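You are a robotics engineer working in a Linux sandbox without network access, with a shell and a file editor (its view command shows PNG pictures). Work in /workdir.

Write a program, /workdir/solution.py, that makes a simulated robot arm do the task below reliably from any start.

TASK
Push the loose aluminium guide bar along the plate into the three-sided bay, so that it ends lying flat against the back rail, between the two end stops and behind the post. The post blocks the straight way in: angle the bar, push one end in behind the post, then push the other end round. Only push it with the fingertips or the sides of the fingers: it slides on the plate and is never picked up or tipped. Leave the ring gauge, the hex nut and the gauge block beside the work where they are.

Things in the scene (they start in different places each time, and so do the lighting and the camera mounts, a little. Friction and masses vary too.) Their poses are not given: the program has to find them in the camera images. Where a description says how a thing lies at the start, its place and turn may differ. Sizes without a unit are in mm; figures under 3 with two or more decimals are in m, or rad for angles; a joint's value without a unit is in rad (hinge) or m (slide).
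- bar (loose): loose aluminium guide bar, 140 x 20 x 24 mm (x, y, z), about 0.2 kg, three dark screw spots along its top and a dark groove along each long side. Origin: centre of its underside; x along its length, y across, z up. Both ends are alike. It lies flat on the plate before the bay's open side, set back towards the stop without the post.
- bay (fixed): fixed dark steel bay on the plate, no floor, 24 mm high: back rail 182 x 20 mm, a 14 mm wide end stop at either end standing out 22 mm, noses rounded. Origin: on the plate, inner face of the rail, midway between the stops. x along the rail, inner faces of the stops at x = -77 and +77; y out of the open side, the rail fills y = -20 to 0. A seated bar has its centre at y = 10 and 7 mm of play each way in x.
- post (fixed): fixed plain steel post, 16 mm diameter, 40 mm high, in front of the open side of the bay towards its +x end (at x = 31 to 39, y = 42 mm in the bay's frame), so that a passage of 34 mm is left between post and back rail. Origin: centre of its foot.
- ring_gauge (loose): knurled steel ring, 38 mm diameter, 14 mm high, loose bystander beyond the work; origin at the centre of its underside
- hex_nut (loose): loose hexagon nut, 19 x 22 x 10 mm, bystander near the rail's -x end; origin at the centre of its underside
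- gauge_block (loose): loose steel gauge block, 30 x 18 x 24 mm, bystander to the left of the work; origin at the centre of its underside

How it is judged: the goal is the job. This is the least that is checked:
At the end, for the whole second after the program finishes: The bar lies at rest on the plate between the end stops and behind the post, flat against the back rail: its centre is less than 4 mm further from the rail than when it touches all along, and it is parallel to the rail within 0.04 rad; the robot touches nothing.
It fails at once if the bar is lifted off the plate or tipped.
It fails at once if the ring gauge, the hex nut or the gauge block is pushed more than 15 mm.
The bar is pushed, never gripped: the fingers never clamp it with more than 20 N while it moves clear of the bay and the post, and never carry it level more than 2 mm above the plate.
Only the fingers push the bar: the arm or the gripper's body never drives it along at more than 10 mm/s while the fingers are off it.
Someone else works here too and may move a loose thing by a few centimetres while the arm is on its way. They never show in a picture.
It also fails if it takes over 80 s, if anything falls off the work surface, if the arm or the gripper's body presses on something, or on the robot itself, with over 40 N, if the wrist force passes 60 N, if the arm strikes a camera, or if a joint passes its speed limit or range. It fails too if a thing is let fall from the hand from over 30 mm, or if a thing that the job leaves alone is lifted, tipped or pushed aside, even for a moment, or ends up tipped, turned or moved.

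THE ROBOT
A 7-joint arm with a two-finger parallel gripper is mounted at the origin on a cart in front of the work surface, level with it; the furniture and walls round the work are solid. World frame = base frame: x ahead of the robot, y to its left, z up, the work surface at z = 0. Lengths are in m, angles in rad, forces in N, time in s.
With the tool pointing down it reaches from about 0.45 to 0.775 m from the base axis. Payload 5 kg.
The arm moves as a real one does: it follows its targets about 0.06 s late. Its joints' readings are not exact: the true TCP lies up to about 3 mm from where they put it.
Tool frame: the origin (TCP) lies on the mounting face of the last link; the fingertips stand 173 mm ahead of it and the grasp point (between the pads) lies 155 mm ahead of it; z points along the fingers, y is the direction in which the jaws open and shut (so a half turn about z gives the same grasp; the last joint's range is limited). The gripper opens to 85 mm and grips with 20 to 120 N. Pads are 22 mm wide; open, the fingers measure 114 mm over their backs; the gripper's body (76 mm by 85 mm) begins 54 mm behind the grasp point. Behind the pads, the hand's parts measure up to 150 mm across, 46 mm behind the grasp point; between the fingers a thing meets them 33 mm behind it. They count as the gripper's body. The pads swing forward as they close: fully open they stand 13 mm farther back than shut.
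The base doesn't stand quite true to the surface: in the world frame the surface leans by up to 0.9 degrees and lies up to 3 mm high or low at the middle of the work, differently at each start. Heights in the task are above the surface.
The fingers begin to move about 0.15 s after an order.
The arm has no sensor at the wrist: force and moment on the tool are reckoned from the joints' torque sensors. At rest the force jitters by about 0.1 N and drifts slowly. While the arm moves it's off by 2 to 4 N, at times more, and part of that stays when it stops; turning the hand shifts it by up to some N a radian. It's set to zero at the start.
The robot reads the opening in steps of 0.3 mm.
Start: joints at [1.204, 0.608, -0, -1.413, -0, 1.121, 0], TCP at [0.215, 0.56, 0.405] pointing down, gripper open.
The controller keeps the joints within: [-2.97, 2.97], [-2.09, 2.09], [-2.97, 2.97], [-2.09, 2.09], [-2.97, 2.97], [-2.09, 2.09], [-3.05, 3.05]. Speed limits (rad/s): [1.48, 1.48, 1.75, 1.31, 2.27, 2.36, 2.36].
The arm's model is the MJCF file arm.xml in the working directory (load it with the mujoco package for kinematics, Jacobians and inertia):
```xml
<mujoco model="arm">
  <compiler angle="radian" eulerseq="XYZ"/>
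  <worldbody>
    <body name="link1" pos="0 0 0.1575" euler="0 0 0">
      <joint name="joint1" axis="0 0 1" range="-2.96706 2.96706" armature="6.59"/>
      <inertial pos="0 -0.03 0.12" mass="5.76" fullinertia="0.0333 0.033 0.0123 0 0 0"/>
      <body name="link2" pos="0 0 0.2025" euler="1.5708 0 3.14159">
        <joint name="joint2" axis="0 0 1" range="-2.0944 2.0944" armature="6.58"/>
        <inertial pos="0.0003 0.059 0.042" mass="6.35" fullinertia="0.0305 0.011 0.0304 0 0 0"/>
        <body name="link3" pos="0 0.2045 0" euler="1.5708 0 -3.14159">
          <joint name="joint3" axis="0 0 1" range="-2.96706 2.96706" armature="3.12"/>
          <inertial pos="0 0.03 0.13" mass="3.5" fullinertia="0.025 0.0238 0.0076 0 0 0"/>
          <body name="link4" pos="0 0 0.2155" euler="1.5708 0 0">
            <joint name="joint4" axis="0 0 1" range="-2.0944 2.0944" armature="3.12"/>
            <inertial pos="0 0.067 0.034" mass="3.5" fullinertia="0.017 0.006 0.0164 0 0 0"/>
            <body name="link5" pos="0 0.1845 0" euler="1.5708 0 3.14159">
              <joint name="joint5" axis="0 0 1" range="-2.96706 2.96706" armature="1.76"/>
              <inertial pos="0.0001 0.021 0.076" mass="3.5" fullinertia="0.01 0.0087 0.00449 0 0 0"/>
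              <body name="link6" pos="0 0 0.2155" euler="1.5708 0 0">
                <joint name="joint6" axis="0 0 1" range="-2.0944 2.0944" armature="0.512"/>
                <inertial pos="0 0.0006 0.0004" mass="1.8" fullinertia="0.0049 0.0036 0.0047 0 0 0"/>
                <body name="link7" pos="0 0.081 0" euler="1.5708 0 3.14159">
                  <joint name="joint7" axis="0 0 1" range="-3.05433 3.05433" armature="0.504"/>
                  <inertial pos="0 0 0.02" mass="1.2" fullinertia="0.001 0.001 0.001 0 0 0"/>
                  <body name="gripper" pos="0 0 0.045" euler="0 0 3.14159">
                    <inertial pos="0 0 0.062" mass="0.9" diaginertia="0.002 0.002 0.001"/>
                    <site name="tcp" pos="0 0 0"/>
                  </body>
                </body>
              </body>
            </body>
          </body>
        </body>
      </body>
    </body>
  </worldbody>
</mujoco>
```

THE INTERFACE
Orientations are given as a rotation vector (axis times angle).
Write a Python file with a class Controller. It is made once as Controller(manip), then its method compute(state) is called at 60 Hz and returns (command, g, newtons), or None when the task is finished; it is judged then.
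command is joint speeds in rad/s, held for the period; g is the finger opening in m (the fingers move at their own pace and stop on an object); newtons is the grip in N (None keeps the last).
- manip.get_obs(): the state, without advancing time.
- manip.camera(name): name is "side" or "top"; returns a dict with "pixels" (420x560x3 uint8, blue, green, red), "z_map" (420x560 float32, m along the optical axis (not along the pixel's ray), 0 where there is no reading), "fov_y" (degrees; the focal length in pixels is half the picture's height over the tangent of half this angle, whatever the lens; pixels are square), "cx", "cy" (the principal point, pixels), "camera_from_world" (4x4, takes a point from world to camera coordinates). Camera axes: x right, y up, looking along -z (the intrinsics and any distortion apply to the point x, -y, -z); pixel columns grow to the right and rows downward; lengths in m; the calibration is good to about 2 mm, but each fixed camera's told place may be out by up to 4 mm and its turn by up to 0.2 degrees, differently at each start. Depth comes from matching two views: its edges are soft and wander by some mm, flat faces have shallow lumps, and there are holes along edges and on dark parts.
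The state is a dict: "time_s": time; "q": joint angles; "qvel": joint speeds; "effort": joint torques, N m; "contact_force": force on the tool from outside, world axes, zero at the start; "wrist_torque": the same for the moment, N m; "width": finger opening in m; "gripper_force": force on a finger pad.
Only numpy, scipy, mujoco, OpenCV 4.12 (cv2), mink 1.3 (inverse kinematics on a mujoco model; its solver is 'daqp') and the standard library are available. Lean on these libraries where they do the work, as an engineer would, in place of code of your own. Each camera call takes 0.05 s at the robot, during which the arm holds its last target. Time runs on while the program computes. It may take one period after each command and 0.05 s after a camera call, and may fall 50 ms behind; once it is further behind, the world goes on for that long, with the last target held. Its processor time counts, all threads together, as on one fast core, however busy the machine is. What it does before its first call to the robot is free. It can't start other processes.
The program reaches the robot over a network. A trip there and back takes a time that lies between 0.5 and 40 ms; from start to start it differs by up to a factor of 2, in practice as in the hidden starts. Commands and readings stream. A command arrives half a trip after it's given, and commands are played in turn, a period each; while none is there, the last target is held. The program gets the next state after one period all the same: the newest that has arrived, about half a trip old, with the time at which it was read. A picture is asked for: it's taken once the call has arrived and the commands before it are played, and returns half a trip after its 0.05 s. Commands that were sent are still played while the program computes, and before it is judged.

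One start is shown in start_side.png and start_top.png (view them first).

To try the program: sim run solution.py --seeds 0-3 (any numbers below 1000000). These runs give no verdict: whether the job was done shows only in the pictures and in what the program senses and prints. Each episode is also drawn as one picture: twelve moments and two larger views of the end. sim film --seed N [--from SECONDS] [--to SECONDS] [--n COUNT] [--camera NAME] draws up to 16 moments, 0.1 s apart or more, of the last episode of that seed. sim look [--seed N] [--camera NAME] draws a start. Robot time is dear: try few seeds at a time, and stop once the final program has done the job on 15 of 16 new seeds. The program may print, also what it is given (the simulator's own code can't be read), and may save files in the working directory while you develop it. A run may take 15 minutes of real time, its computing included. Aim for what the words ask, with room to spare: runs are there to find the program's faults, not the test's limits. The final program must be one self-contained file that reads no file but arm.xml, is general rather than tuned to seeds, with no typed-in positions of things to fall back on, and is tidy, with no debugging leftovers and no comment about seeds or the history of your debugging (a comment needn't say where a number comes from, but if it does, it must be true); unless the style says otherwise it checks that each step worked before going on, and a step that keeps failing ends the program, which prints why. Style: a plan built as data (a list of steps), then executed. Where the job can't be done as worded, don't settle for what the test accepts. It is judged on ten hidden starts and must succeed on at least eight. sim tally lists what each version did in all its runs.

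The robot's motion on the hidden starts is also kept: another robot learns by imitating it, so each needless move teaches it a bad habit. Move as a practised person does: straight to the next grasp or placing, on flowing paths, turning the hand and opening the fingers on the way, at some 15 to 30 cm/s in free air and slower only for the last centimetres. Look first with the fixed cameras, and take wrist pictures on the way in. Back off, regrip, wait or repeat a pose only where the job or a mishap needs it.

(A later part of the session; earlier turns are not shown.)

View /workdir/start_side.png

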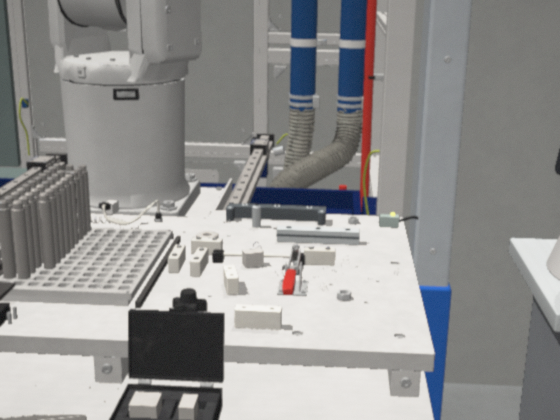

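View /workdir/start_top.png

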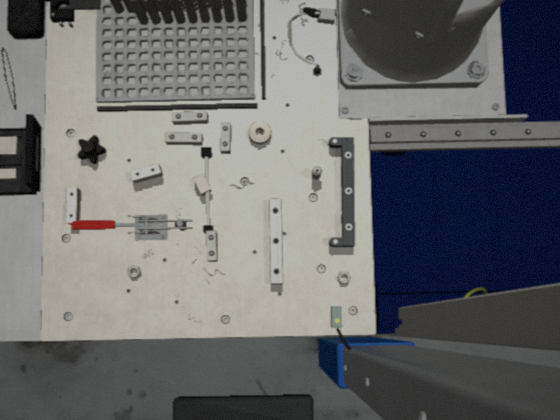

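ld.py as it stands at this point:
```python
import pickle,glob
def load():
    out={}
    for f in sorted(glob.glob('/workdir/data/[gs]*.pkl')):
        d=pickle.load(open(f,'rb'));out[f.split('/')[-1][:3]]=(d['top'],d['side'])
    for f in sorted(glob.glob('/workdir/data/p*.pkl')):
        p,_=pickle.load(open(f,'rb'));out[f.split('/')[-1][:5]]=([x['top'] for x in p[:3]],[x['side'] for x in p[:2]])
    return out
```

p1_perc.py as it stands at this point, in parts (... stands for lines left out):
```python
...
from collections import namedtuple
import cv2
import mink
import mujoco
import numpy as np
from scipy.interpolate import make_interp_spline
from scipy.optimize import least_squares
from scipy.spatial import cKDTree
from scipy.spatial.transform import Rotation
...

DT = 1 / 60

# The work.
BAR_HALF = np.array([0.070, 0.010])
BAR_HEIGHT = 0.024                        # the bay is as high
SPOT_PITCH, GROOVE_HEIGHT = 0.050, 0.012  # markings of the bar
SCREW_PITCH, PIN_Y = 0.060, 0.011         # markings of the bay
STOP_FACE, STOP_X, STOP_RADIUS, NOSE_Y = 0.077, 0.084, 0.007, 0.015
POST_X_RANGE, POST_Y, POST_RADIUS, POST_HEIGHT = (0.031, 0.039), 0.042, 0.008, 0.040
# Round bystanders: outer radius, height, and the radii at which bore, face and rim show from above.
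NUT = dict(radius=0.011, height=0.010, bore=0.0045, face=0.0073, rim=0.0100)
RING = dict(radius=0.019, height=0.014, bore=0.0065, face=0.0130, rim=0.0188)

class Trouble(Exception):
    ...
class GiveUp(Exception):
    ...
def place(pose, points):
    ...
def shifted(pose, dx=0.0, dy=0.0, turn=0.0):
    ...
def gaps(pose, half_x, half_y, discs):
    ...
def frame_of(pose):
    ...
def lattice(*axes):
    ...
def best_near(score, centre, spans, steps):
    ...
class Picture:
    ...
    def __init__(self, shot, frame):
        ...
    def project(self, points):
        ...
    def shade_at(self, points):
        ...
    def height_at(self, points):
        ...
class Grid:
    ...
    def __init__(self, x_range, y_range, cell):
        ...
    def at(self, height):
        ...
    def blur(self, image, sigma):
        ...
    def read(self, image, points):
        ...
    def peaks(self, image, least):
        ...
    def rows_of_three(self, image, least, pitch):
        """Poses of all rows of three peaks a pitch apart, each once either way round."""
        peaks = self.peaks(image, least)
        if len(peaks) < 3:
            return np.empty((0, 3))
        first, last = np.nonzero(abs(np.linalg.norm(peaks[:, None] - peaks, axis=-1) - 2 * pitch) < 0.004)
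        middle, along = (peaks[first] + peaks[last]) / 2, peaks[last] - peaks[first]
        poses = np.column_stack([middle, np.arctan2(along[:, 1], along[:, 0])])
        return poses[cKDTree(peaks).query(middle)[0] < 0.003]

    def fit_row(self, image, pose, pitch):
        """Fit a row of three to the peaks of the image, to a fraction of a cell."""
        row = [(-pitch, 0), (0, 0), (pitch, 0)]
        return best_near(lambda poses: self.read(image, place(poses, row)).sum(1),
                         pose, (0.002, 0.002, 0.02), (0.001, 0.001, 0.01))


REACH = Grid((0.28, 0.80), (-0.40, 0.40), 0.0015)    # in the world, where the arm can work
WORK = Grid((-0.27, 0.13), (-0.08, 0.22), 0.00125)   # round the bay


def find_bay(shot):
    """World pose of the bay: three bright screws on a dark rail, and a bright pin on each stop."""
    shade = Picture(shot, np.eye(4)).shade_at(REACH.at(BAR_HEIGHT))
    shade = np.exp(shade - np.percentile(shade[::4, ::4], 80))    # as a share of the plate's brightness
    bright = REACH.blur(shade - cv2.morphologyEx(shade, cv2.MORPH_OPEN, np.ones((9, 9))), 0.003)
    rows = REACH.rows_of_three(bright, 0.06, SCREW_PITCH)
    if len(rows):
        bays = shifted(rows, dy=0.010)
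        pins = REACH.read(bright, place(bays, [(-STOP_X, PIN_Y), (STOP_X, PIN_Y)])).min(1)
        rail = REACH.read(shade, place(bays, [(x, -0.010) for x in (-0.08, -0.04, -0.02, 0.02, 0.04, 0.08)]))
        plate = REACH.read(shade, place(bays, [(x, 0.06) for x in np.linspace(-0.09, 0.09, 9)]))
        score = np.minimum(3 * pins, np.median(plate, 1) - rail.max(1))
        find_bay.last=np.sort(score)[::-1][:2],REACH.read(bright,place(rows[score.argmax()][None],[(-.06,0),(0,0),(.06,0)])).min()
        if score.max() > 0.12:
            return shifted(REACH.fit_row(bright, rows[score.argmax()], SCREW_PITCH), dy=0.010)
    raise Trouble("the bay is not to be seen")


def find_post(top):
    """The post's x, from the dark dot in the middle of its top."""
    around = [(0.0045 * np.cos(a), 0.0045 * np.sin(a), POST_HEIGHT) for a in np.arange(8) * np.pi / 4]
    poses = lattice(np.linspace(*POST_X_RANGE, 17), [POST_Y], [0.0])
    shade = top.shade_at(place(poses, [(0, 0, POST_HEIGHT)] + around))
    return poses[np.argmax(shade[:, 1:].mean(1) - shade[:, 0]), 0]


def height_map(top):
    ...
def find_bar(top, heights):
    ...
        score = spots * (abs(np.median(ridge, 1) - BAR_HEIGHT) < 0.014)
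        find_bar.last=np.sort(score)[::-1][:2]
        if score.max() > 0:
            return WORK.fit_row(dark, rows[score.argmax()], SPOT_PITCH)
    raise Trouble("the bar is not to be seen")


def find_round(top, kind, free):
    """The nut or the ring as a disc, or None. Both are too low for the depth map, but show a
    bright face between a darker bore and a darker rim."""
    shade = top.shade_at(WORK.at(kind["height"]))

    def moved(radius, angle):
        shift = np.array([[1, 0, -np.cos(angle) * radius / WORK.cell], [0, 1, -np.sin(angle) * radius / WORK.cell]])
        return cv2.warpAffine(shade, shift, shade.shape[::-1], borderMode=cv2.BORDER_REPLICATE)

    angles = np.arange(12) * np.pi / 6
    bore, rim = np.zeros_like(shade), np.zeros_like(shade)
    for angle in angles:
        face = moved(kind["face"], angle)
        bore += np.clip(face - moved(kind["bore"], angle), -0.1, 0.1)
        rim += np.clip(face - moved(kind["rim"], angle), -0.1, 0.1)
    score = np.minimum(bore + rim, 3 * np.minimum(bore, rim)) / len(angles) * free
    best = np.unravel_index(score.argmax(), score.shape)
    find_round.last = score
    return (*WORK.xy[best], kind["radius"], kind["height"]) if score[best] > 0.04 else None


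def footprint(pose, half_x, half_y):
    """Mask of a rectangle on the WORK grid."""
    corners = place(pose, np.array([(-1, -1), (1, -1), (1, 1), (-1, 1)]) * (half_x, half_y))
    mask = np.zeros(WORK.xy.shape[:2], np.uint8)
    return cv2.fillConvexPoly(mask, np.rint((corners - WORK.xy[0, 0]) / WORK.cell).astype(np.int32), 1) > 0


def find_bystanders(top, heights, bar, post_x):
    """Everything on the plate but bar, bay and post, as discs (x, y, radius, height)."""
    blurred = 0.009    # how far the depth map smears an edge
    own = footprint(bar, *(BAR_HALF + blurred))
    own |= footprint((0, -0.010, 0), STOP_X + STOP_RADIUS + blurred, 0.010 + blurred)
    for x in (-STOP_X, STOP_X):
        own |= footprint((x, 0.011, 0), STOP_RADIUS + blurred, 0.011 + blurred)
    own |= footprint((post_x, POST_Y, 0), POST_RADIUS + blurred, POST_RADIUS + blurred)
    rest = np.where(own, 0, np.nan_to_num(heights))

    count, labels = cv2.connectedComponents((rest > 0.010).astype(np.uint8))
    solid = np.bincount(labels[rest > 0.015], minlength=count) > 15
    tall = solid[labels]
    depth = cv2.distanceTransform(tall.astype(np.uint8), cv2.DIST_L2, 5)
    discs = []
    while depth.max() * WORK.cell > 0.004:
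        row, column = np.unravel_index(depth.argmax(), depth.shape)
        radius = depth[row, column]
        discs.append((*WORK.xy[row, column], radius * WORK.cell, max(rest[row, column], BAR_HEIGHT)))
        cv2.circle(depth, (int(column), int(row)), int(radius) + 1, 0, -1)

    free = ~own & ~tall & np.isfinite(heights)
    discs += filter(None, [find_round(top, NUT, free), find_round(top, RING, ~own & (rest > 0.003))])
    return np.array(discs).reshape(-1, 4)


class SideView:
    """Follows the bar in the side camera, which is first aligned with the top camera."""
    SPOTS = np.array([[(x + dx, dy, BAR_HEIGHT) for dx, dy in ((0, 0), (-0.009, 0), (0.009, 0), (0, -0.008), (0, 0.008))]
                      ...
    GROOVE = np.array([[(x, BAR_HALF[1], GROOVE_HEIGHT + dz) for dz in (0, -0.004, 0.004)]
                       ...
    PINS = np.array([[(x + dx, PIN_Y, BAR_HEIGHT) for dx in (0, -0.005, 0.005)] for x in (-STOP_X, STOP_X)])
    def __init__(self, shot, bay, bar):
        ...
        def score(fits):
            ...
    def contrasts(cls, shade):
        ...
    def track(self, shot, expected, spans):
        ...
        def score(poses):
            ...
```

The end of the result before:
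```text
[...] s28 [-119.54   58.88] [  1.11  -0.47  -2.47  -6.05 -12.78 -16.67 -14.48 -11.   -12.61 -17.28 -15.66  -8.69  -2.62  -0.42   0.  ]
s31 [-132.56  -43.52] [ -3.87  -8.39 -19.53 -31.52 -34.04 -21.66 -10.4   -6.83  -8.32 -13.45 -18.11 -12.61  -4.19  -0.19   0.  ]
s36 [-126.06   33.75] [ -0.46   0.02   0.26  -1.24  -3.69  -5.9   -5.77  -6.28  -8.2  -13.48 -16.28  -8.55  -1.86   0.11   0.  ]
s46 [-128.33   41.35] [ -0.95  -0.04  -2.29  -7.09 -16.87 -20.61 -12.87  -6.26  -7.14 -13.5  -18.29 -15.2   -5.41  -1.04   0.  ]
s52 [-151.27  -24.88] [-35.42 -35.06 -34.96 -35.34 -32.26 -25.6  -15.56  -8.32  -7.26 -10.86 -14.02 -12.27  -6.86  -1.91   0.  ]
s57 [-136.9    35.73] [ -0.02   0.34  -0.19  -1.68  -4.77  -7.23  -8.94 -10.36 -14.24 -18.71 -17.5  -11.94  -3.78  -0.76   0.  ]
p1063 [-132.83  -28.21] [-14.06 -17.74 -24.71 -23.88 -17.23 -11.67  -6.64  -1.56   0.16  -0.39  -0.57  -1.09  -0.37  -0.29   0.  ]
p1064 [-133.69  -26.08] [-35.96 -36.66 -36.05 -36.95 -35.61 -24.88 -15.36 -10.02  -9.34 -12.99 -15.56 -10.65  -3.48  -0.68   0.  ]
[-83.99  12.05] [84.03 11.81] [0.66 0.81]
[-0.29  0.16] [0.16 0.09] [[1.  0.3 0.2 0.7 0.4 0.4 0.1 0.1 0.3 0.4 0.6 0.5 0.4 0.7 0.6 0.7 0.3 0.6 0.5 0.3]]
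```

```bash
cd /workdir; python - <<'E'
s=open('p1_perc.py').read()
a=s.index("def find_round");b=s.index("def footprint")
s=s[:a]+'''def find_round(top, kind, free):
    """The nut or the ring as a disc, or None. Both are too low for the depth map, but from above
    their rim is darker than the plate round it, and their bore darker than their face."""
    radii = [kind["rim"], kind["rim"] + 0.0035, kind["bore"], kind["face"]]
    spokes = np.array([[(r * np.cos(a), r * np.sin(a)) for r in radii] for a in np.arange(20) * np.pi / 10])
    shade = top.shade_at(WORK.at(kind["height"]))

    def score(centres):
        rim, plate, bore, face = WORK.read(shade, centres[:, None] + spokes.reshape(-1, 2)).reshape(-1, 20, 4).T
        return (np.clip(plate - rim, -0.03, 0.08) + 0.5 * np.clip(face - bore, -0.08, 0.08)).mean(0)

    # A linear filter with the same pattern proposes the places worth scoring.
    kernel = np.zeros((41, 41), np.float32)
    np.add.at(kernel, tuple(np.rint(spokes / WORK.cell + 20).astype(int).transpose(2, 0, 1)), (-1, 1, -0.5, 0.5))
    response = cv2.filter2D(shade, -1, kernel / 20) * (free & (shade > np.median(shade) - 0.5))
    centres = WORK.peaks(response, 0.02)
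    if len(centres):
        centres = (centres[:, None] + lattice(*[np.linspace(-0.002, 0.002, 5)] * 2)).reshape(-1, 2)
        scores = score(centres)
        b=centres[scores.argmax()];o=np.linalg.norm(centres-b,axis=1)>.012;find_round.last=np.array([scores.max(),scores[o].max() if o.any() else 0])*100
        if scores.max() > 0.05:
            return (*centres[scores.argmax()], kind["radius"], kind["height"])
    return None


'''+s[b:]
s=s.replace("PIN_Y = 0.060, 0.011","PIN_Y = 0.060, 0.012").replace("""    free = ~own & ~tall & np.isfinite(heights)
    discs += filter(None, [find_round(top, NUT, free), find_round(top, RING, ~own & (rest > 0.003))])""","""    on_plate = ~own & (np.nan_to_num(heights, nan=-1) > -0.008)
    discs += filter(None, [find_round(top, RING, on_plate), find_round(top, NUT, on_plate & ~tall)])""").replace("WORK = Grid((-0.27, 0.13)","WORK = Grid((-0.27, 0.16)")
open('p1_perc.py','w').write(s)
E
cat > t3.py <<'E'
import time,pickle
from p1_perc import *
import p1_perc
from ld import load
np.set_printoptions(precision=1,suppress=True,linewidth=220)
L=load();items=[(k,v[0][0],True) for k,v in L.items()][:20]
items+=[(str(s),dict(L['g2_'][0][0],pixels=cv2.imread(f'looks/{s}.png')),False) for s in range(12,60)]
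ims=[];fr=p1_perc.find_round;lg=[]
def spy(*a): r=fr(*a);lg.append(spy.last);return r
p1_perc.find_round=spy
for k,shot,dep in items:
    bay=find_bay(shot);top=Picture(shot,frame_of(bay));t=time.process_time()
    H=height_map(top) if dep else np.full(WORK.xy.shape[:2],.024,np.float32)*(WORK.xy[...,1]>.07)
    bar=find_bar(top,H);px=find_post(top);lg.clear()
    if not dep: H=np.where((WORK.xy[...,1]>.1)&(WORK.xy[...,0]<.03)|(WORK.xy[...,1]>.165),np.nan,0).astype(np.float32)
    D=find_bystanders(top,H,bar,px)
    print(k,'ring',lg[0],'nut',lg[1],int((time.process_time()-t)*1e3),end=' | ' if len(ims)%2==0 else '\n')
    im=cv2.cvtColor(np.clip(np.exp(top.shade_at(WORK.at(.01)))-30,0,255).astype(np.uint8),cv2.COLOR_GRAY2BGR)
    P=lambda p:tuple(np.rint((np.array(p[:2])-WORK.xy[0,0])/WORK.cell).astype(int).tolist())
    for d in D: 
        if d[3]<.02: cv2.circle(im,P(d),int(d[2]/WORK.cell)+4,(0,0,255),1)
    im=im[::-1][20:,40:].copy();cv2.putText(im,k,(5,20),0,.7,(0,0,255),2);ims.append(im)
ims+=[ims[0]*0]*2
cv2.imwrite('a.png',np.vstack([np.hstack(ims[i:i+7]) for i in range(0,70,7)]))
E
OMP_NUM_THREADS=1 python t3.py
```

View /workdir/a.png

```text
g0_ ring [10.6  4.8] nut [7.8 7.3] 161 | g1_ ring [9.5 5.6] nut [8.9 7. ] 182
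g2_ ring [10.1  6.2] nut [8.  7.3] 141 | g3_ ring [10.   5.1] nut [7.4 7.2] 125
g4_ ring [10.7  6.3] nut [8.9 7.1] 151 | g5_ ring [10.2  5.6] nut [8.3 6.7] 112
s12 ring [5.1 4.5] nut [8.4 7.2] 109 | s13 ring [7.6 4.6] nut [6.5 6.4] 103
s15 ring [9.5 5.1] nut [8.6 7. ] 118 | s17 ring [9.9 5. ] nut [6.9 6.8] 111
s20 ring [7.2 5.8] nut [8.6 7. ] 111 | s25 ring [8.8 6.7] nut [9.6 7. ] 136
s28 ring [9.8 5.1] nut [8.  6.9] 104 | s31 ring [9.6 6.6] nut [8.5 7.1] 121
s36 ring [10.5  4.9] nut [8.2 6.8] 106 | s46 ring [11.1  5.2] nut [9.2 6.8] 110
s52 ring [8.9 5.8] nut [10.6  7. ] 117 | s57 ring [9.9 5.1] nut [7.3 6.6] 115
p1063 ring [10.9  4.9] nut [7.3 6.2] 114 | p1064 ring [10.5  6.2] nut [8.5 6.3] 101
12 ring [4.4 4.3] nut [8. 7.] 80 | 13 ring [7.5 4.9] nut [6.4 6. ] 82
14 ring [11.6  5.1] nut [8.3 6.7] 100 | 15 ring [9.5 5. ] nut [8.6 8.3] 77
16 ring [11.   5.8] nut [8.9 8.7] 92 | 17 ring [9.9 4.7] nut [8.2 7. ] 80
18 ring [9.2 4.3] nut [7.4 7. ] 100 | 19 ring [11.5  6.3] nut [7.9 7.2] 120
20 ring [7.5 4.8] nut [8.7 6.7] 92 | 21 ring [10.6  4.7] nut [8.2 6.3] 102
22 ring [11.8  5. ] nut [8.2 7.2] 94 | 23 ring [10.4  6.1] nut [10.8  6.5] 102
24 ring [9.7 6.6] nut [9.2 6.7] 105 | 25 ring [9.2 6.6] nut [10.2  7.8] 97
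26 ring [11.4  6.5] nut [6.6 6.4] 100 | 27 ring [10.9  6.9] nut [7.9 7.5] 118
28 ring [9.9 5.3] nut [8.  7.1] 80 | 29 ring [10.8  6.4] nut [6.7 6.6] 110
30 ring [9.4 5. ] nut [8.9 6.1] 103 | 31 ring [9.4 5. ] nut [8.5 7.8] 99
32 ring [9.7 5.2] nut [9.2 6.9] 93 | 33 ring [10.6  5.5] nut [9.7 7.5] 88
34 ring [10.8  5.1] nut [8.5 6.4] 105 | 35 ring [11.   4.9] nut [7.7 6.9] 101
36 ring [11.   4.8] nut [7.9 5.9] 85 | 37 ring [9.5 4.5] nut [7.  6.7] 98
38 ring [9.9 4.9] nut [8.5 7.4] 91 | 39 ring [10.7  5.7] nut [8.5 7.9] 106
40 ring [5.7 5.5] nut [8.5 6.5] 108 | 41 ring [11.1  4.8] nut [7.7 6.3] 106
42 ring [8.7 6.1] nut [9.1 6.1] 106 | 43 ring [11.3  5.1] nut [8.9 8.1] 98
44 ring [11.2  5.8] nut [9.  7.3] 109 | 45 ring [10.6  6.1] nut [9.  6.9] 110
46 ring [11.1  5.8] nut [9.3 7.4] 85 | 47 ring [11.2  6. ] nut [7.4 6.7] 116
48 ring [9.9 6.4] nut [8.6 7.5] 139 | 49 ring [10.4  5.2] nut [8.9 8.4] 98
50 ring [10.   5.5] nut [9.  6.6] 114 | 51 ring [9.9 5.1] nut [8.6 7.8] 91
52 ring [8.8 5.9] nut [10.5  7.2] 90 | 53 ring [10.   4.7] nut [7. 7.] 111
54 ring [11.   6.8] nut [7.  6.6] 194 | 55 ring [10.2  6.3] nut [8.4 7.3] 114
56 ring [8.2 6.4] nut [8.6 6.6] 109 | 57 ring [10.2  6.2] nut [7.1 6.8] 87
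58 ring [10.   5.9] nut [7.7 6.7] 100 | 59 ring [9.9 6.4] nut [7.6 6.9] 109
```

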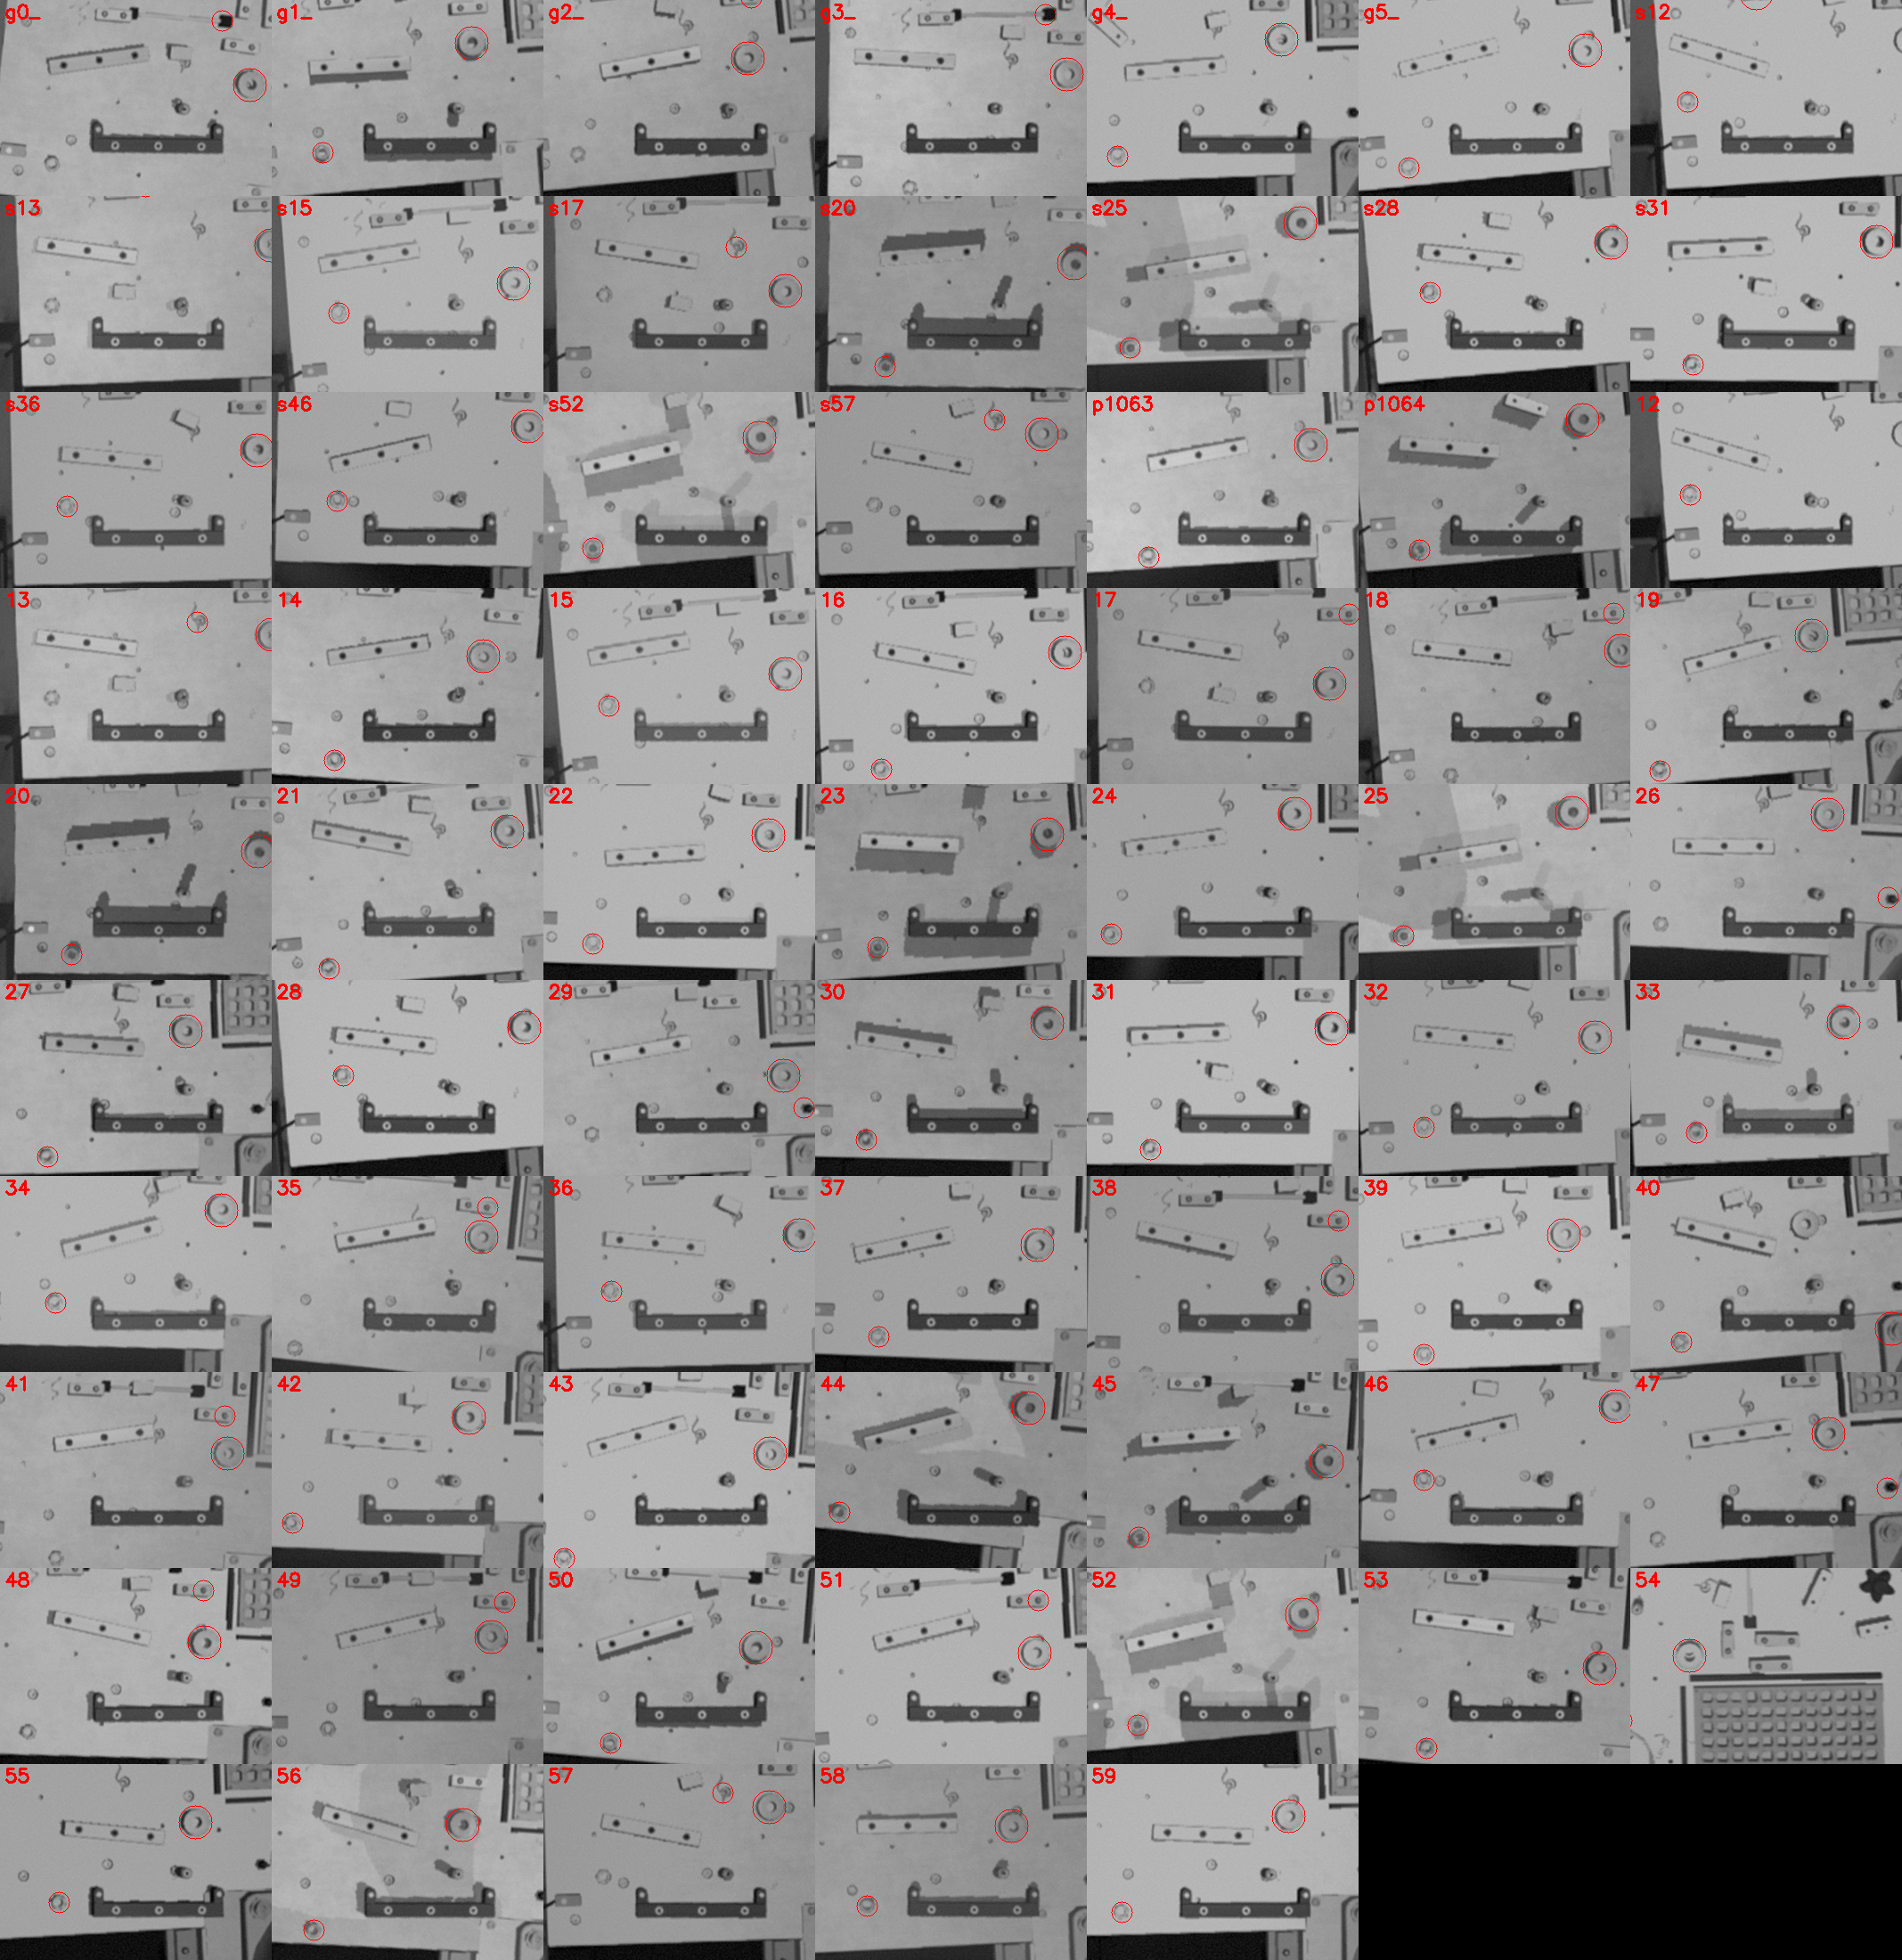

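```bash
cd /workdir; python - <<'E'
s=open('p1_perc.py').read()
a=s.index("def find_bay");b=s.index("def find_post")
s=s[:a]+'''def find_bay(shot):
    """World pose of the bay: three bright screws on a dark rail, and a bright pin on each dark stop."""
    shade = Picture(shot, np.eye(4)).shade_at(REACH.at(BAR_HEIGHT))
    shade = np.exp(shade - np.percentile(shade[::4, ::4], 80))    # as a share of the plate's brightness
    bright = REACH.blur(shade - cv2.morphologyEx(shade, cv2.MORPH_OPEN, np.ones((9, 9))), 0.003)
    rows = REACH.rows_of_three(bright, 0.10, SCREW_PITCH)
    if len(rows):
        bays = shifted(rows, dy=0.010)
        marks = [(-STOP_X, PIN_Y), (STOP_X, PIN_Y), (-SCREW_PITCH, -0.010), (0, -0.010), (SCREW_PITCH, -0.010)]
        steel = [(-STOP_X, 0.002), (STOP_X, 0.002)] + [(side * x, y) for side in (-1, 1) for y in (-0.014, -0.006)
                                                       for x in (0.012, 0.024, 0.036, 0.048, 0.072, 0.084)]
        plate = [(x, 0.06) for x in np.linspace(-0.09, 0.09, 9)]
        darkness = np.median(REACH.read(shade, place(bays, plate)), 1) - REACH.read(shade, place(bays, steel)).max(1)
        score = np.minimum(3 * REACH.read(bright, place(bays, marks)).min(1), darkness)
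        find_bay.last=np.sort(score)[::-1][:2]
        if score.max() > 0.12:
            return shifted(REACH.fit_row(bright, rows[score.argmax()], SCREW_PITCH), dy=0.010)
    raise Trouble("the bay is not to be seen")


'''+s[b:]
open('p1_perc.py','w').write(s)
E
cat > t4.py <<'E'
import time,pickle
from p1_perc import *
from ld import load
np.set_printoptions(precision=2,suppress=True,linewidth=220)
L=load();items=[(k,v[0][0]) for k,v in L.items()][:20]
items+=[(str(s),dict(L['g2_'][0][0],pixels=cv2.imread(f'looks/{s}.png'))) for s in range(12,60)]
radii=np.array([4.5,7.3,9.3,10,10.7,13.5,16.5,0,2])*1e-3
spokes=np.array([[(r*np.cos(a),r*np.sin(a)) for r in radii] for a in np.arange(20)*np.pi/10])
F=[];bs=[]
for k,shot in items:
    bay=find_bay(shot);bs.append(np.r_[find_bay.last,0][:2]);top=Picture(shot,frame_of(bay));shade=top.shade_at(WORK.at(.01))
    bar=find_bar(top,np.full(WORK.xy.shape[:2],.024,np.float32)*(WORK.xy[...,1]>.07))
    free=~footprint(bar,.079,.019)&~footprint((0,0,0),.1,.029)&(WORK.xy[...,0]<.02)&(WORK.xy[...,1]<.15)&(cv2.erode(shade,np.ones((3,3)))>np.median(shade)-.6)&(cv2.blur(shade,(31,31))>np.median(shade)-.3)
    c=WORK.xy[free];V=np.concatenate([WORK.read(shade,c[i:i+20000,None]+spokes.reshape(-1,2)) for i in range(0,len(c),20000)]).reshape(-1,20,len(radii)).T
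    F.append((k,c,V.astype(np.float16)))
bs=np.array(bs);print('bay',bs[:,0].min(),bs[:,1].max())
cl=np.clip
var={
'base':lambda v:(cl(v[5]-v[3],-.03,.08)+.5*cl(v[1]-v[0],-.08,.08)).mean(0),
'hex':lambda v:(cl(v[5]-np.minimum(v[2],v[4]),-.03,.08)+.5*cl(v[1]-v[0],-.08,.08)).mean(0),
'hex_out':lambda v:(cl(v[5]-np.minimum(v[2],v[4]),-.03,.08)+.25*cl(v[1]-v[0],-.08,.08)-.5*cl(abs(v[5]-v[6]),0,.08)).mean(0),
'hex_in':lambda v:(cl(v[5]-np.minimum(v[2],v[4]),-.03,.08)+.5*cl(v[5]-v[0],-.04,.06)-.5*cl(abs(v[5]-v[6]),0,.08)).mean(0),
'hex_in2':lambda v:(cl(v[5]-np.minimum(v[2],v[4]),-.06,.07)+.5*cl(v[5]-v[0],-.04,.06)+.3*cl(v[1]-v[0],-.08,.08)-.5*cl(abs(v[5]-v[6]),0,.08)).mean(0),
'rimonly':lambda v:(cl(v[5]-np.minimum(v[2],v[4]),-.06,.08)).mean(0),
}
res={n:[] for n in var};pos={}
for k,c,V in F:
    V=V.astype(np.float32);S={n:f(V) for n,f in var.items()};t=c[S['hex_in2'].argmax()];pos[k]=t
    near=np.linalg.norm(c-t,axis=1)
    for n in var: res[n].append((S[n][near<.003].max(),S[n][near>.014].max()))
for n in var:
    r=np.array(res[n])*100;print(n,'true min',np.sort(r[:,0])[:4],'false max',np.sort(r[:,1])[-4:],'margin',np.sort(r[:,0]-r[:,1])[:5])
print({k:(v*1e3).round().tolist() for k,v in pos.items()})
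E
python t4.py
```

```text
Traceback (most recent call last):
  File "/workdir/t4.py", line 11, in <module>
    bay=find_bay(shot);bs.append(np.r_[find_bay.last,0][:2]);top=Picture(shot,frame_of(bay));shade=top.shade_at(WORK.at(.01))
  File "/workdir/p1_perc.py", line 188, in find_bay
    raise Trouble("the bay is not to be seen")
p1_perc.Trouble: the bay is not to be seen
```

```bash
cd /workdir; cat > t5.py <<'E'
from p1_perc import *
from ld import load
np.set_printoptions(precision=2,suppress=True,linewidth=220)
L=load();items=[(k,v[0][0]) for k,v in L.items()][:20]
items+=[(str(s),dict(L['g2_'][0][0],pixels=cv2.imread(f'looks/{s}.png'))) for s in range(12,60)]
for k,shot in items:
    try: find_bay(shot)
    except Trouble:
        print(k,find_bay.last)
        shade = Picture(shot, np.eye(4)).shade_at(REACH.at(BAR_HEIGHT));shade = np.exp(shade - np.percentile(shade[::4, ::4], 80))
        bright = REACH.blur(shade - cv2.morphologyEx(shade, cv2.MORPH_OPEN, np.ones((9, 9))), 0.003)
        p=REACH.peaks(bright,.08);p=p[(p[:,1]<-.14)&(p[:,1]>-.24)&(p[:,0]>.42)&(p[:,0]<.7)];print(np.c_[p*1e3,REACH.read(bright,p[None]).T])
E
python t5.py
```

```text
54 [ 0.04 -0.01]
[[ 449.5  -226.      0.09]
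 [ 446.5  -206.5     0.16]
 [ 530.5  -175.      0.21]
 [ 587.5  -173.5     0.2 ]
 [ 646.   -173.5     0.21]
 [ 505.   -154.      0.2 ]
 [ 670.   -151.      0.2 ]
 [ 446.5  -149.5     0.1 ]]
```

```bash
cd /workdir; sed -i 's/np.ones((9, 9))), 0.003)/np.ones((9, 9))), 0.004)/; s/2 \* pitch) < 0.004/2 * pitch) < 0.006/; s/query(middle)\[0\] < 0.003/query(middle)[0] < 0.004/; s/rows_of_three(bright, 0.10/rows_of_three(bright, 0.06/' p1_perc.py; python t4.py
```

```text
bay 0.3651764 0.21806851
base true min [5.17 5.71 5.87 5.98] false max [7.15 7.16 7.28 7.35] margin [-1.28 -1.25 -1.24 -1.06 -0.71]
hex true min [5.66 6.26 6.43 6.49] false max [7.76 7.81 7.86 8.03] margin [-1.54 -1.22 -1.03 -1.   -0.73]
hex_out true min [4.15 5.03 5.33 5.38] false max [6.51 6.51 6.55 6.56] margin [-2.03 -1.53 -1.16 -1.07 -0.95]
hex_in true min [6.07 6.32 7.18 7.38] false max [9.75 9.76 9.91 9.92] margin [-3.63 -2.91 -1.29 -1.28 -1.25]
hex_in2 true min [7.01 7.02 7.04 7.09] false max [7.79 7.81 7.82 7.99] margin [0.11 0.12 0.13 0.16 0.17]
rimonly true min [3.61 4.48 6.32 6.4 ] false max [8. 8. 8. 8.] margin [-4.39 -3.42 -1.04 -1.   -0.93]
{'g0_': [-192.0, -19.0], 'g1_': [-150.0, -20.0], 'g2_': [-36.0, 39.0], 'g3_': [-162.0, -34.0], 'g4_': [-178.0, -24.0], 'g5_': [-150.0, -40.0], 's12': [-139.0, 52.0], 's13': [-152.0, -10.0], 's15': [-128.0, 29.0], 's17': [-162.0, -29.0], 's20': [-121.0, -45.0], 's25': [-159.0, -19.0], 's28': [-120.0, 59.0], 's31': [-132.0, -45.0], 's36': [-128.0, 34.0], 's46': [-130.0, 41.0], 's52': [-151.0, -25.0], 's57': [-136.0, 36.0], 'p1063': [-221.0, 4.0], 'p1064': [-135.0, -28.0], '12': [-136.0, 50.0], '13': [-152.0, -10.0], '14': [-132.0, -46.0], '15': [-129.0, 29.0], '16': [-128.0, -60.0], '17': [-165.0, -26.0], '18': [-91.0, -69.0], '19': [-180.0, -60.0], '20': [-120.0, -45.0], '21': [-140.0, -66.0], '22': [-151.0, -29.0], '23': [-132.0, -35.0], '24': [-188.0, -16.0], '25': [-158.0, -18.0], '26': [-178.0, -4.0], '27': [-155.0, -54.0], '28': [-120.0, 59.0], '29':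 [-151.0, -24.0], '30': [-149.0, -30.0], '31': [-130.0, -44.0], '32': [-129.0, -11.0], '33': [-129.0, -20.0], '34': [-144.0, 16.0], '35': [-188.0, -49.0], '36': [-126.0, 34.0], '37': [-132.0, -31.0], '38': [-182.0, -40.0], '39': [-129.0, -56.0], '40': [-149.0, -39.0], '41': [-141.0, -68.0], '42': [-191.0, -19.0], '43': [-191.0, -66.0], '44': [-186.0, -5.0], '45': [-148.0, -36.0], '46': [-130.0, 42.0], '47': [-59.0, 145.0], '48': [-244.0, -1.0], '49': [-141.0, -31.0], '50': [-126.0, -51.0], '51': [-210.0, -45.0], '52': [-150.0, -25.0], '53': [-124.0, -58.0], '54': [-140.0, -44.0], '55': [-138.0, 0.0], '56': [-162.0, -40.0], '57': [-136.0, 36.0], '58': [-148.0, -5.0], '59': [-172.0, -14.0]}
```

```bash
cd /workdir; python - <<'E'
s=open('t4.py').read()
s=s.replace("&(cv2.erode(shade,np.ones((3,3)))>np.median(shade)-.6)","")
a=s.index("var={");b=s.index("res={")
s=s[:a]+'''op=lambda a:np.minimum(a[:10],a[10:])
var={
'a':lambda v:op(cl(v[5]-v[3],-.03,.08)).mean(0),
'b':lambda v:op(cl(v[5]-np.minimum(v[2],v[4]),-.03,.08)).mean(0),
'c':lambda v:op(cl(v[5]-v[3],-.03,.08)).mean(0)+.5*op(cl(v[1]-v[0],-.08,.08)).mean(0),
'hex_in2':lambda v:op(cl(v[5]-np.minimum(v[2],v[4]),-.03,.08)).mean(0)+.5*op(cl(v[1]-v[0],-.05,.08)).mean(0),
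'e':lambda v:op(cl(v[5]-np.minimum(v[2],v[4]),0,.1)).mean(0)+.3*cl(v[1]-v[0],-.1,.15).mean(0),
'f':lambda v:op(cl(v[5]-v[3],0,.12)).mean(0)+.3*cl(v[1]-v[0],-.1,.15).mean(0),
}
'''+s[b:]
open('t4.py','w').write(s)
E
python t4.py
```

```text
bay 0.3651764 0.21806851
a true min [1.14 3.38 4.61 4.78] false max [6.36 6.36 6.36 6.43] margin [-4.62 -2.15 -1.13 -0.41  0.24]
b true min [1.4  5.02 5.07 5.54] false max [6.85 6.9  6.97 6.99] margin [-4.89 -1.03 -0.85 -0.34 -0.19]
c true min [3.42 3.55 3.63 3.8 ] false max [4.93 5.01 5.57 5.82] margin [-0.87 -0.63 -0.23 -0.15  0.02]
hex_in2 true min [4.54 5.03 5.31 5.32] false max [5.82 5.95 6.32 6.42] margin [0.07 0.29 0.33 0.34 0.38]
e true min [6.75 6.92 7.06 7.52] false max [8.2  8.32 8.4  8.5 ] margin [-1.04 -0.28  0.46  0.87  0.96]
f true min [7.   7.   7.23 7.3 ] false max [8.2  8.25 8.42 8.67] margin [-0.84 -0.26  0.48  0.84  1.01]
{'g0_': [-146.0, -39.0], 'g1_': [-149.0, -19.0], 'g2_': [-171.0, -22.0], 'g3_': [-88.0, -68.0], 'g4_': [-178.0, -25.0], 'g5_': [-150.0, -40.0], 's12': [-139.0, 52.0], 's13': [-148.0, 39.0], 's15': [-126.0, 29.0], 's17': [-134.0, 56.0], 's20': [-121.0, -45.0], 's25': [-159.0, -19.0], 's28': [-120.0, 60.0], 's31': [-132.0, -45.0], 's36': [-128.0, 34.0], 's46': [-129.0, 41.0], 's52': [-151.0, -25.0], 's57': [-136.0, 36.0], 'p1063': [-135.0, -36.0], 'p1064': [-134.0, -26.0], '12': [-136.0, 50.0], '13': [-148.0, 40.0], '14': [-132.0, -45.0], '15': [-129.0, 29.0], '16': [-126.0, -61.0], '17': [-135.0, 56.0], '18': [-91.0, -68.0], '19': [-180.0, -61.0], '20': [-120.0, -45.0], '21': [-140.0, -66.0], '22': [-151.0, -30.0], '23': [-132.0, -35.0], '24': [-186.0, -16.0], '25': [-158.0, -18.0], '26': [-178.0, -4.0], '27': [-154.0, -55.0], '28': [-120.0, 60.0], '29': [-154.0, -21.0], '30': [-149.0, -31.0], '31': [-130.0, -44.0], '32': [-129.0, -11.0], '33': [-128.0, -20.0], '34': [-144.0, 16.0], '35': [-186.0, -49.0], '36': [-126.0, 34.0], '37': [-132.0, -31.0], '38': [-184.0, -39.0], '39': [-129.0, -56.0],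 '40': [-149.0, -39.0], '41': [-142.0, -66.0], '42': [-190.0, -19.0], '43': [-191.0, -68.0], '44': [-186.0, -5.0], '45': [-146.0, -36.0], '46': [-130.0, 41.0], '47': [-182.0, -40.0], '48': [-181.0, -34.0], '49': [-142.0, -34.0], '50': [-126.0, -50.0], '51': [-211.0, -45.0], '52': [-150.0, -26.0], '53': [-125.0, -56.0], '54': [-92.0, 115.0], '55': [-138.0, 0.0], '56': [-161.0, -40.0], '57': [-138.0, 36.0], '58': [-148.0, -6.0], '59': [-174.0, -11.0]}
```

```bash
cd /workdir; cat >> t4.py <<'E'
print()
for n in ('a','b','c','e','f'):
    out=[];fal=[]
    for k,c,V in F:
        S=var[n](V.astype(np.float32))*100;reg=(c[:,0]<-.085)&(c[:,1]<.085);t=pos[k] if k!='54' else np.array([-.14,-.044]);near=np.linalg.norm(c-t,axis=1)
        out.append((S[near<.003].max(),S[reg&(near>.014)].max()));o=np.where(near>.014,S,-1);fal.append((round(float(o.max()),1),k,(c[o.argmax()]*1e3).round().tolist()))
    r=np.array(out);print(n,np.sort(r[:,0])[:5],np.sort(r[:,1])[-5:],np.sort(r[:,0]-r[:,1])[:5],sorted(fal)[::-1][:8])
E
python t4.py | tail -5
```

```text
a [3.38 4.61 4.78 4.85 5.48] [6.3  6.36 6.36 6.36 6.43] [-2.15 -1.13 -0.41  0.24  0.33] [(6.4, 's46', [-176.0, 20.0]), (6.4, 'p1063', [-222.0, 5.0]), (6.4, '46', [-178.0, 20.0]), (6.4, '17', [-165.0, -26.0]), (6.3, '32', [-181.0, -12.0]), (6.2, 'g4_', [-252.0, 1.0]), (6.2, '39', [-204.0, -16.0]), (6.2, '29', [-252.0, -26.0])]
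b [5.02 5.07 5.54 5.56 6.16] [6.81 6.85 6.9  6.97 6.99] [-1.03 -0.85 -0.34 -0.19 -0.11] [(7.0, '39', [-202.0, -16.0]), (7.0, '32', [-181.0, -12.0]), (6.9, '46', [-178.0, 19.0]), (6.8, 's57', [-180.0, 4.0]), (6.8, 's46', [-176.0, 20.0]), (6.8, 'g4_', [-252.0, 0.0]), (6.8, '42', [-241.0, 14.0]), (6.7, 'p1063', [-222.0, 4.0])]
c [3.42 3.55 3.63 3.8  3.86] [4.34 4.61 4.7  4.9  5.01] [-0.63 -0.23  0.17  0.29  0.37] [(5.8, 's31', [-50.0, 71.0]), (5.6, '31', [-49.0, 70.0]), (5.1, '54', [-92.0, 115.0]), (5.0, '25', [-106.0, 8.0]), (4.9, 's25', [-108.0, 8.0]), (4.7, '46', [-178.0, 19.0]), (4.6, '53', [-170.0, -80.0]), (4.3, 's46', [-178.0, 19.0])]
e [6.75 6.92 7.52 7.68 7.78] [7.7  7.83 7.84 8.2  8.5 ] [-0.28  0.46  0.71  0.87  0.96] [(8.5, '46', [-178.0, 19.0]), (8.4, 's31', [-50.0, 71.0]), (8.3, '31', [-49.0, 70.0]), (8.2, 's46', [-178.0, 19.0]), (7.8, '32', [-181.0, -12.0]), (7.8, '22', [-210.0, 6.0]), (7.7, '37', [-204.0, 6.0]), (7.7, '35', [-246.0, 5.0])]
f [7.   7.23 7.3  7.66 7.84] [8.19 8.2  8.25 8.42 8.67] [-0.26  0.48  0.84  1.01  1.12] [(8.7, '17', [-166.0, -26.0]), (8.4, 's46', [-178.0, 20.0]), (8.3, 's17', [-164.0, -26.0]), (8.2, 's12', [-136.0, -4.0]), (8.2, '46', [-178.0, 20.0]), (8.1, 'p1063', [-222.0, 5.0]), (7.9, '29', [-252.0, -26.0]), (7.8, 's31', [-50.0, 71.0])]
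```

```bash
cd /workdir; python - <<'E'
s=open('p1_perc.py').read()
a=s.index("def find_round");b=s.index("def footprint")
s=s[:a]+'''def find_round(top, kind, free):
    """Nuts or rings as discs, the likeliest first, and their scores. They are too low for the depth
    map, but from above their rim is darker than the plate at both ends of every diameter."""
    pad, angles = 20, np.arange(10) * np.pi / 10
    shade = top.shade_at(WORK.at(kind["height"]))
    padded, (rows, columns) = np.pad(shade, pad, "edge"), shade.shape

    def at(radius, angle):
        row, column = (pad + round(radius * f(angle) / WORK.cell) for f in (np.sin, np.cos))
        return padded[row:row + rows, column:column + columns]

    score = np.zeros_like(shade)
    for angle in angles:
        ends = (angle, angle + np.pi)
        score += np.minimum(*[at(kind["rim"] + 0.0035, a) - at(kind["rim"], a) for a in ends]).clip(0, 0.12)
        score += 0.15 * np.add(*[(at(kind["face"], a) - at(kind["bore"], a)).clip(-0.1, 0.15) for a in ends])
    score *= free / len(angles)
    centres = WORK.peaks(score, 0.03)
    return centres, (WORK.read(score, centres[None])[0] if len(centres) else np.zeros(0))


'''+s[b:]
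open('p1_perc.py','w').write(s)
E
cat > t3.py <<'E'
import time,pickle
from p1_perc import *
from ld import load
np.set_printoptions(precision=1,suppress=True,linewidth=220)
for k,(tops,_) in load().items():
  for shot in tops[:1]:
    bay=find_bay(shot);top=Picture(shot,frame_of(bay));t=time.process_time()
    H=height_map(top);bar=find_bar(top,H);t1=time.process_time()
    tall=cv2.dilate((np.nan_to_num(H)>.012).astype(np.uint8),np.ones((11,11)))>0
    on=np.nan_to_num(H,nan=-1)>-.008
    o=[]
    for kind,free in((NUT,on&~tall),(RING,on&~footprint(bar,.08,.02))):
        c,s=find_round(top,kind,free);i=np.argsort(-s)[:3];o.append([(c[j]*1e3).round().astype(int).tolist()+[round(float(s[j])*100,1)] for j in i])
    print(k,o[0],o[1][:2],int((t1-t)*1e3),int((time.process_time()-t1)*1e3))
E
OMP_NUM_THREADS=1 python t3.py
```

```text
g0_ [[95, 165, 11.4], [-156, 206, 9.4], [-147, -38, 9.3]] [[129, 76, 11.0], [81, 1, 7.8]] 22 26
g1_ [[-150, -20, 12.3], [27, 218, 8.2], [34, 26, 8.0]] [[60, 134, 8.9], [81, -11, 7.4]] 19 24
g2_ [[-171, -21, 8.4], [140, 139, 7.3], [135, 139, 7.2]] [[66, 112, 12.1], [79, -1, 6.8]] 22 27
g3_ [[110, 172, 10.0], [-87, -69, 6.2], [55, 109, 5.5]] [[135, 90, 12.8], [83, -1, 7.4]] 20 27
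g4_ [[-177, -24, 9.1], [114, 126, 7.7], [155, 36, 7.6]] [[51, 139, 10.9], [84, 0, 6.5]] 18 23
g5_ [[-150, -40, 8.6], [139, 198, 6.9], [140, 181, 6.7]] [[99, 123, 9.2], [83, 0, 7.1]] 18 26
s12 [[-140, 52, 9.7], [-5, 215, 6.8], [72, 153, 5.2]] [[-84, 0, 7.0], [85, 0, 6.6]] 19 24
s13 [[-147, 39, 8.0], [55, 147, 4.8], [140, 126, 4.4]] [[83, 1, 7.5], [159, 127, 7.2]] 21 26
s15 [[-127, 29, 9.0], [50, 111, 4.9], [50, 117, 4.6]] [[119, 74, 8.3], [83, 0, 6.7]] 18 26
s17 [[-135, 55, 8.5], [50, 123, 4.7], [50, 129, 4.6]] [[117, 61, 11.7], [83, -1, 7.7]] 18 26
s20 [[109, 200, 11.3], [-120, -39, 10.0], [-123, -46, 9.0]] [[-84, -1, 7.2], [84, 0, 7.1]] 19 25
s25 [[-160, -19, 9.4], [-166, -18, 8.4], [-156, 85, 7.0]] [[65, 155, 7.7], [85, 1, 7.5]] 19 24
s28 [[-120, 59, 11.2], [-91, 23, 8.3], [115, 134, 6.5]] [[134, 129, 10.8], [83, 1, 7.8]] 19 25
s31 [[-132, -44, 9.7], [155, 165, 7.1], [106, 134, 7.0]] [[124, 130, 8.2], [76, 1, 7.8]] 20 24
s36 [[-127, 34, 8.7], [30, 43, 8.6], [-93, 15, 5.8]] [[140, 114, 10.4], [81, 1, 7.6]] 19 25
s46 [[-129, 43, 11.7], [96, 219, 7.9], [40, 161, 5.1]] [[138, 146, 13.6], [83, 1, 6.9]] 19 25
s52 [[-151, -25, 9.9], [-150, -34, 8.3], [139, 166, 7.0]] [[83, 130, 8.4], [85, 0, 7.5]] 19 26
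s57 [[-136, 36, 9.4], [85, 219, 8.6], [32, 161, 5.0]] [[99, 136, 11.8], [-86, 0, 7.2]] 18 24
p1063 [[-135, -36, 9.4], [139, 140, 6.5], [150, 141, 6.2]] [[93, 120, 12.4], [84, 0, 6.8]] 19 23
p1064 [[-136, -27, 9.6], [159, 171, 7.7], [-171, 108, 6.6]] [[-85, -15, 10.1], [93, 156, 9.1]] 21 25
p1067 [[-140, 52, 9.7], [-5, 215, 6.8], [72, 153, 5.2]] [[-84, 0, 7.0], [85, 0, 6.6]] 18 23
p1069 [[-147, 39, 8.0], [55, 147, 4.8], [140, 126, 4.4]] [[83, 1, 7.5], [159, 127, 7.2]] 18 23
p1097 [[-131, -47, 10.9], [4, 0, 5.7], [-5, 0, 5.5]] [[76, 97, 14.6], [83, 1, 7.0]] 20 28
```

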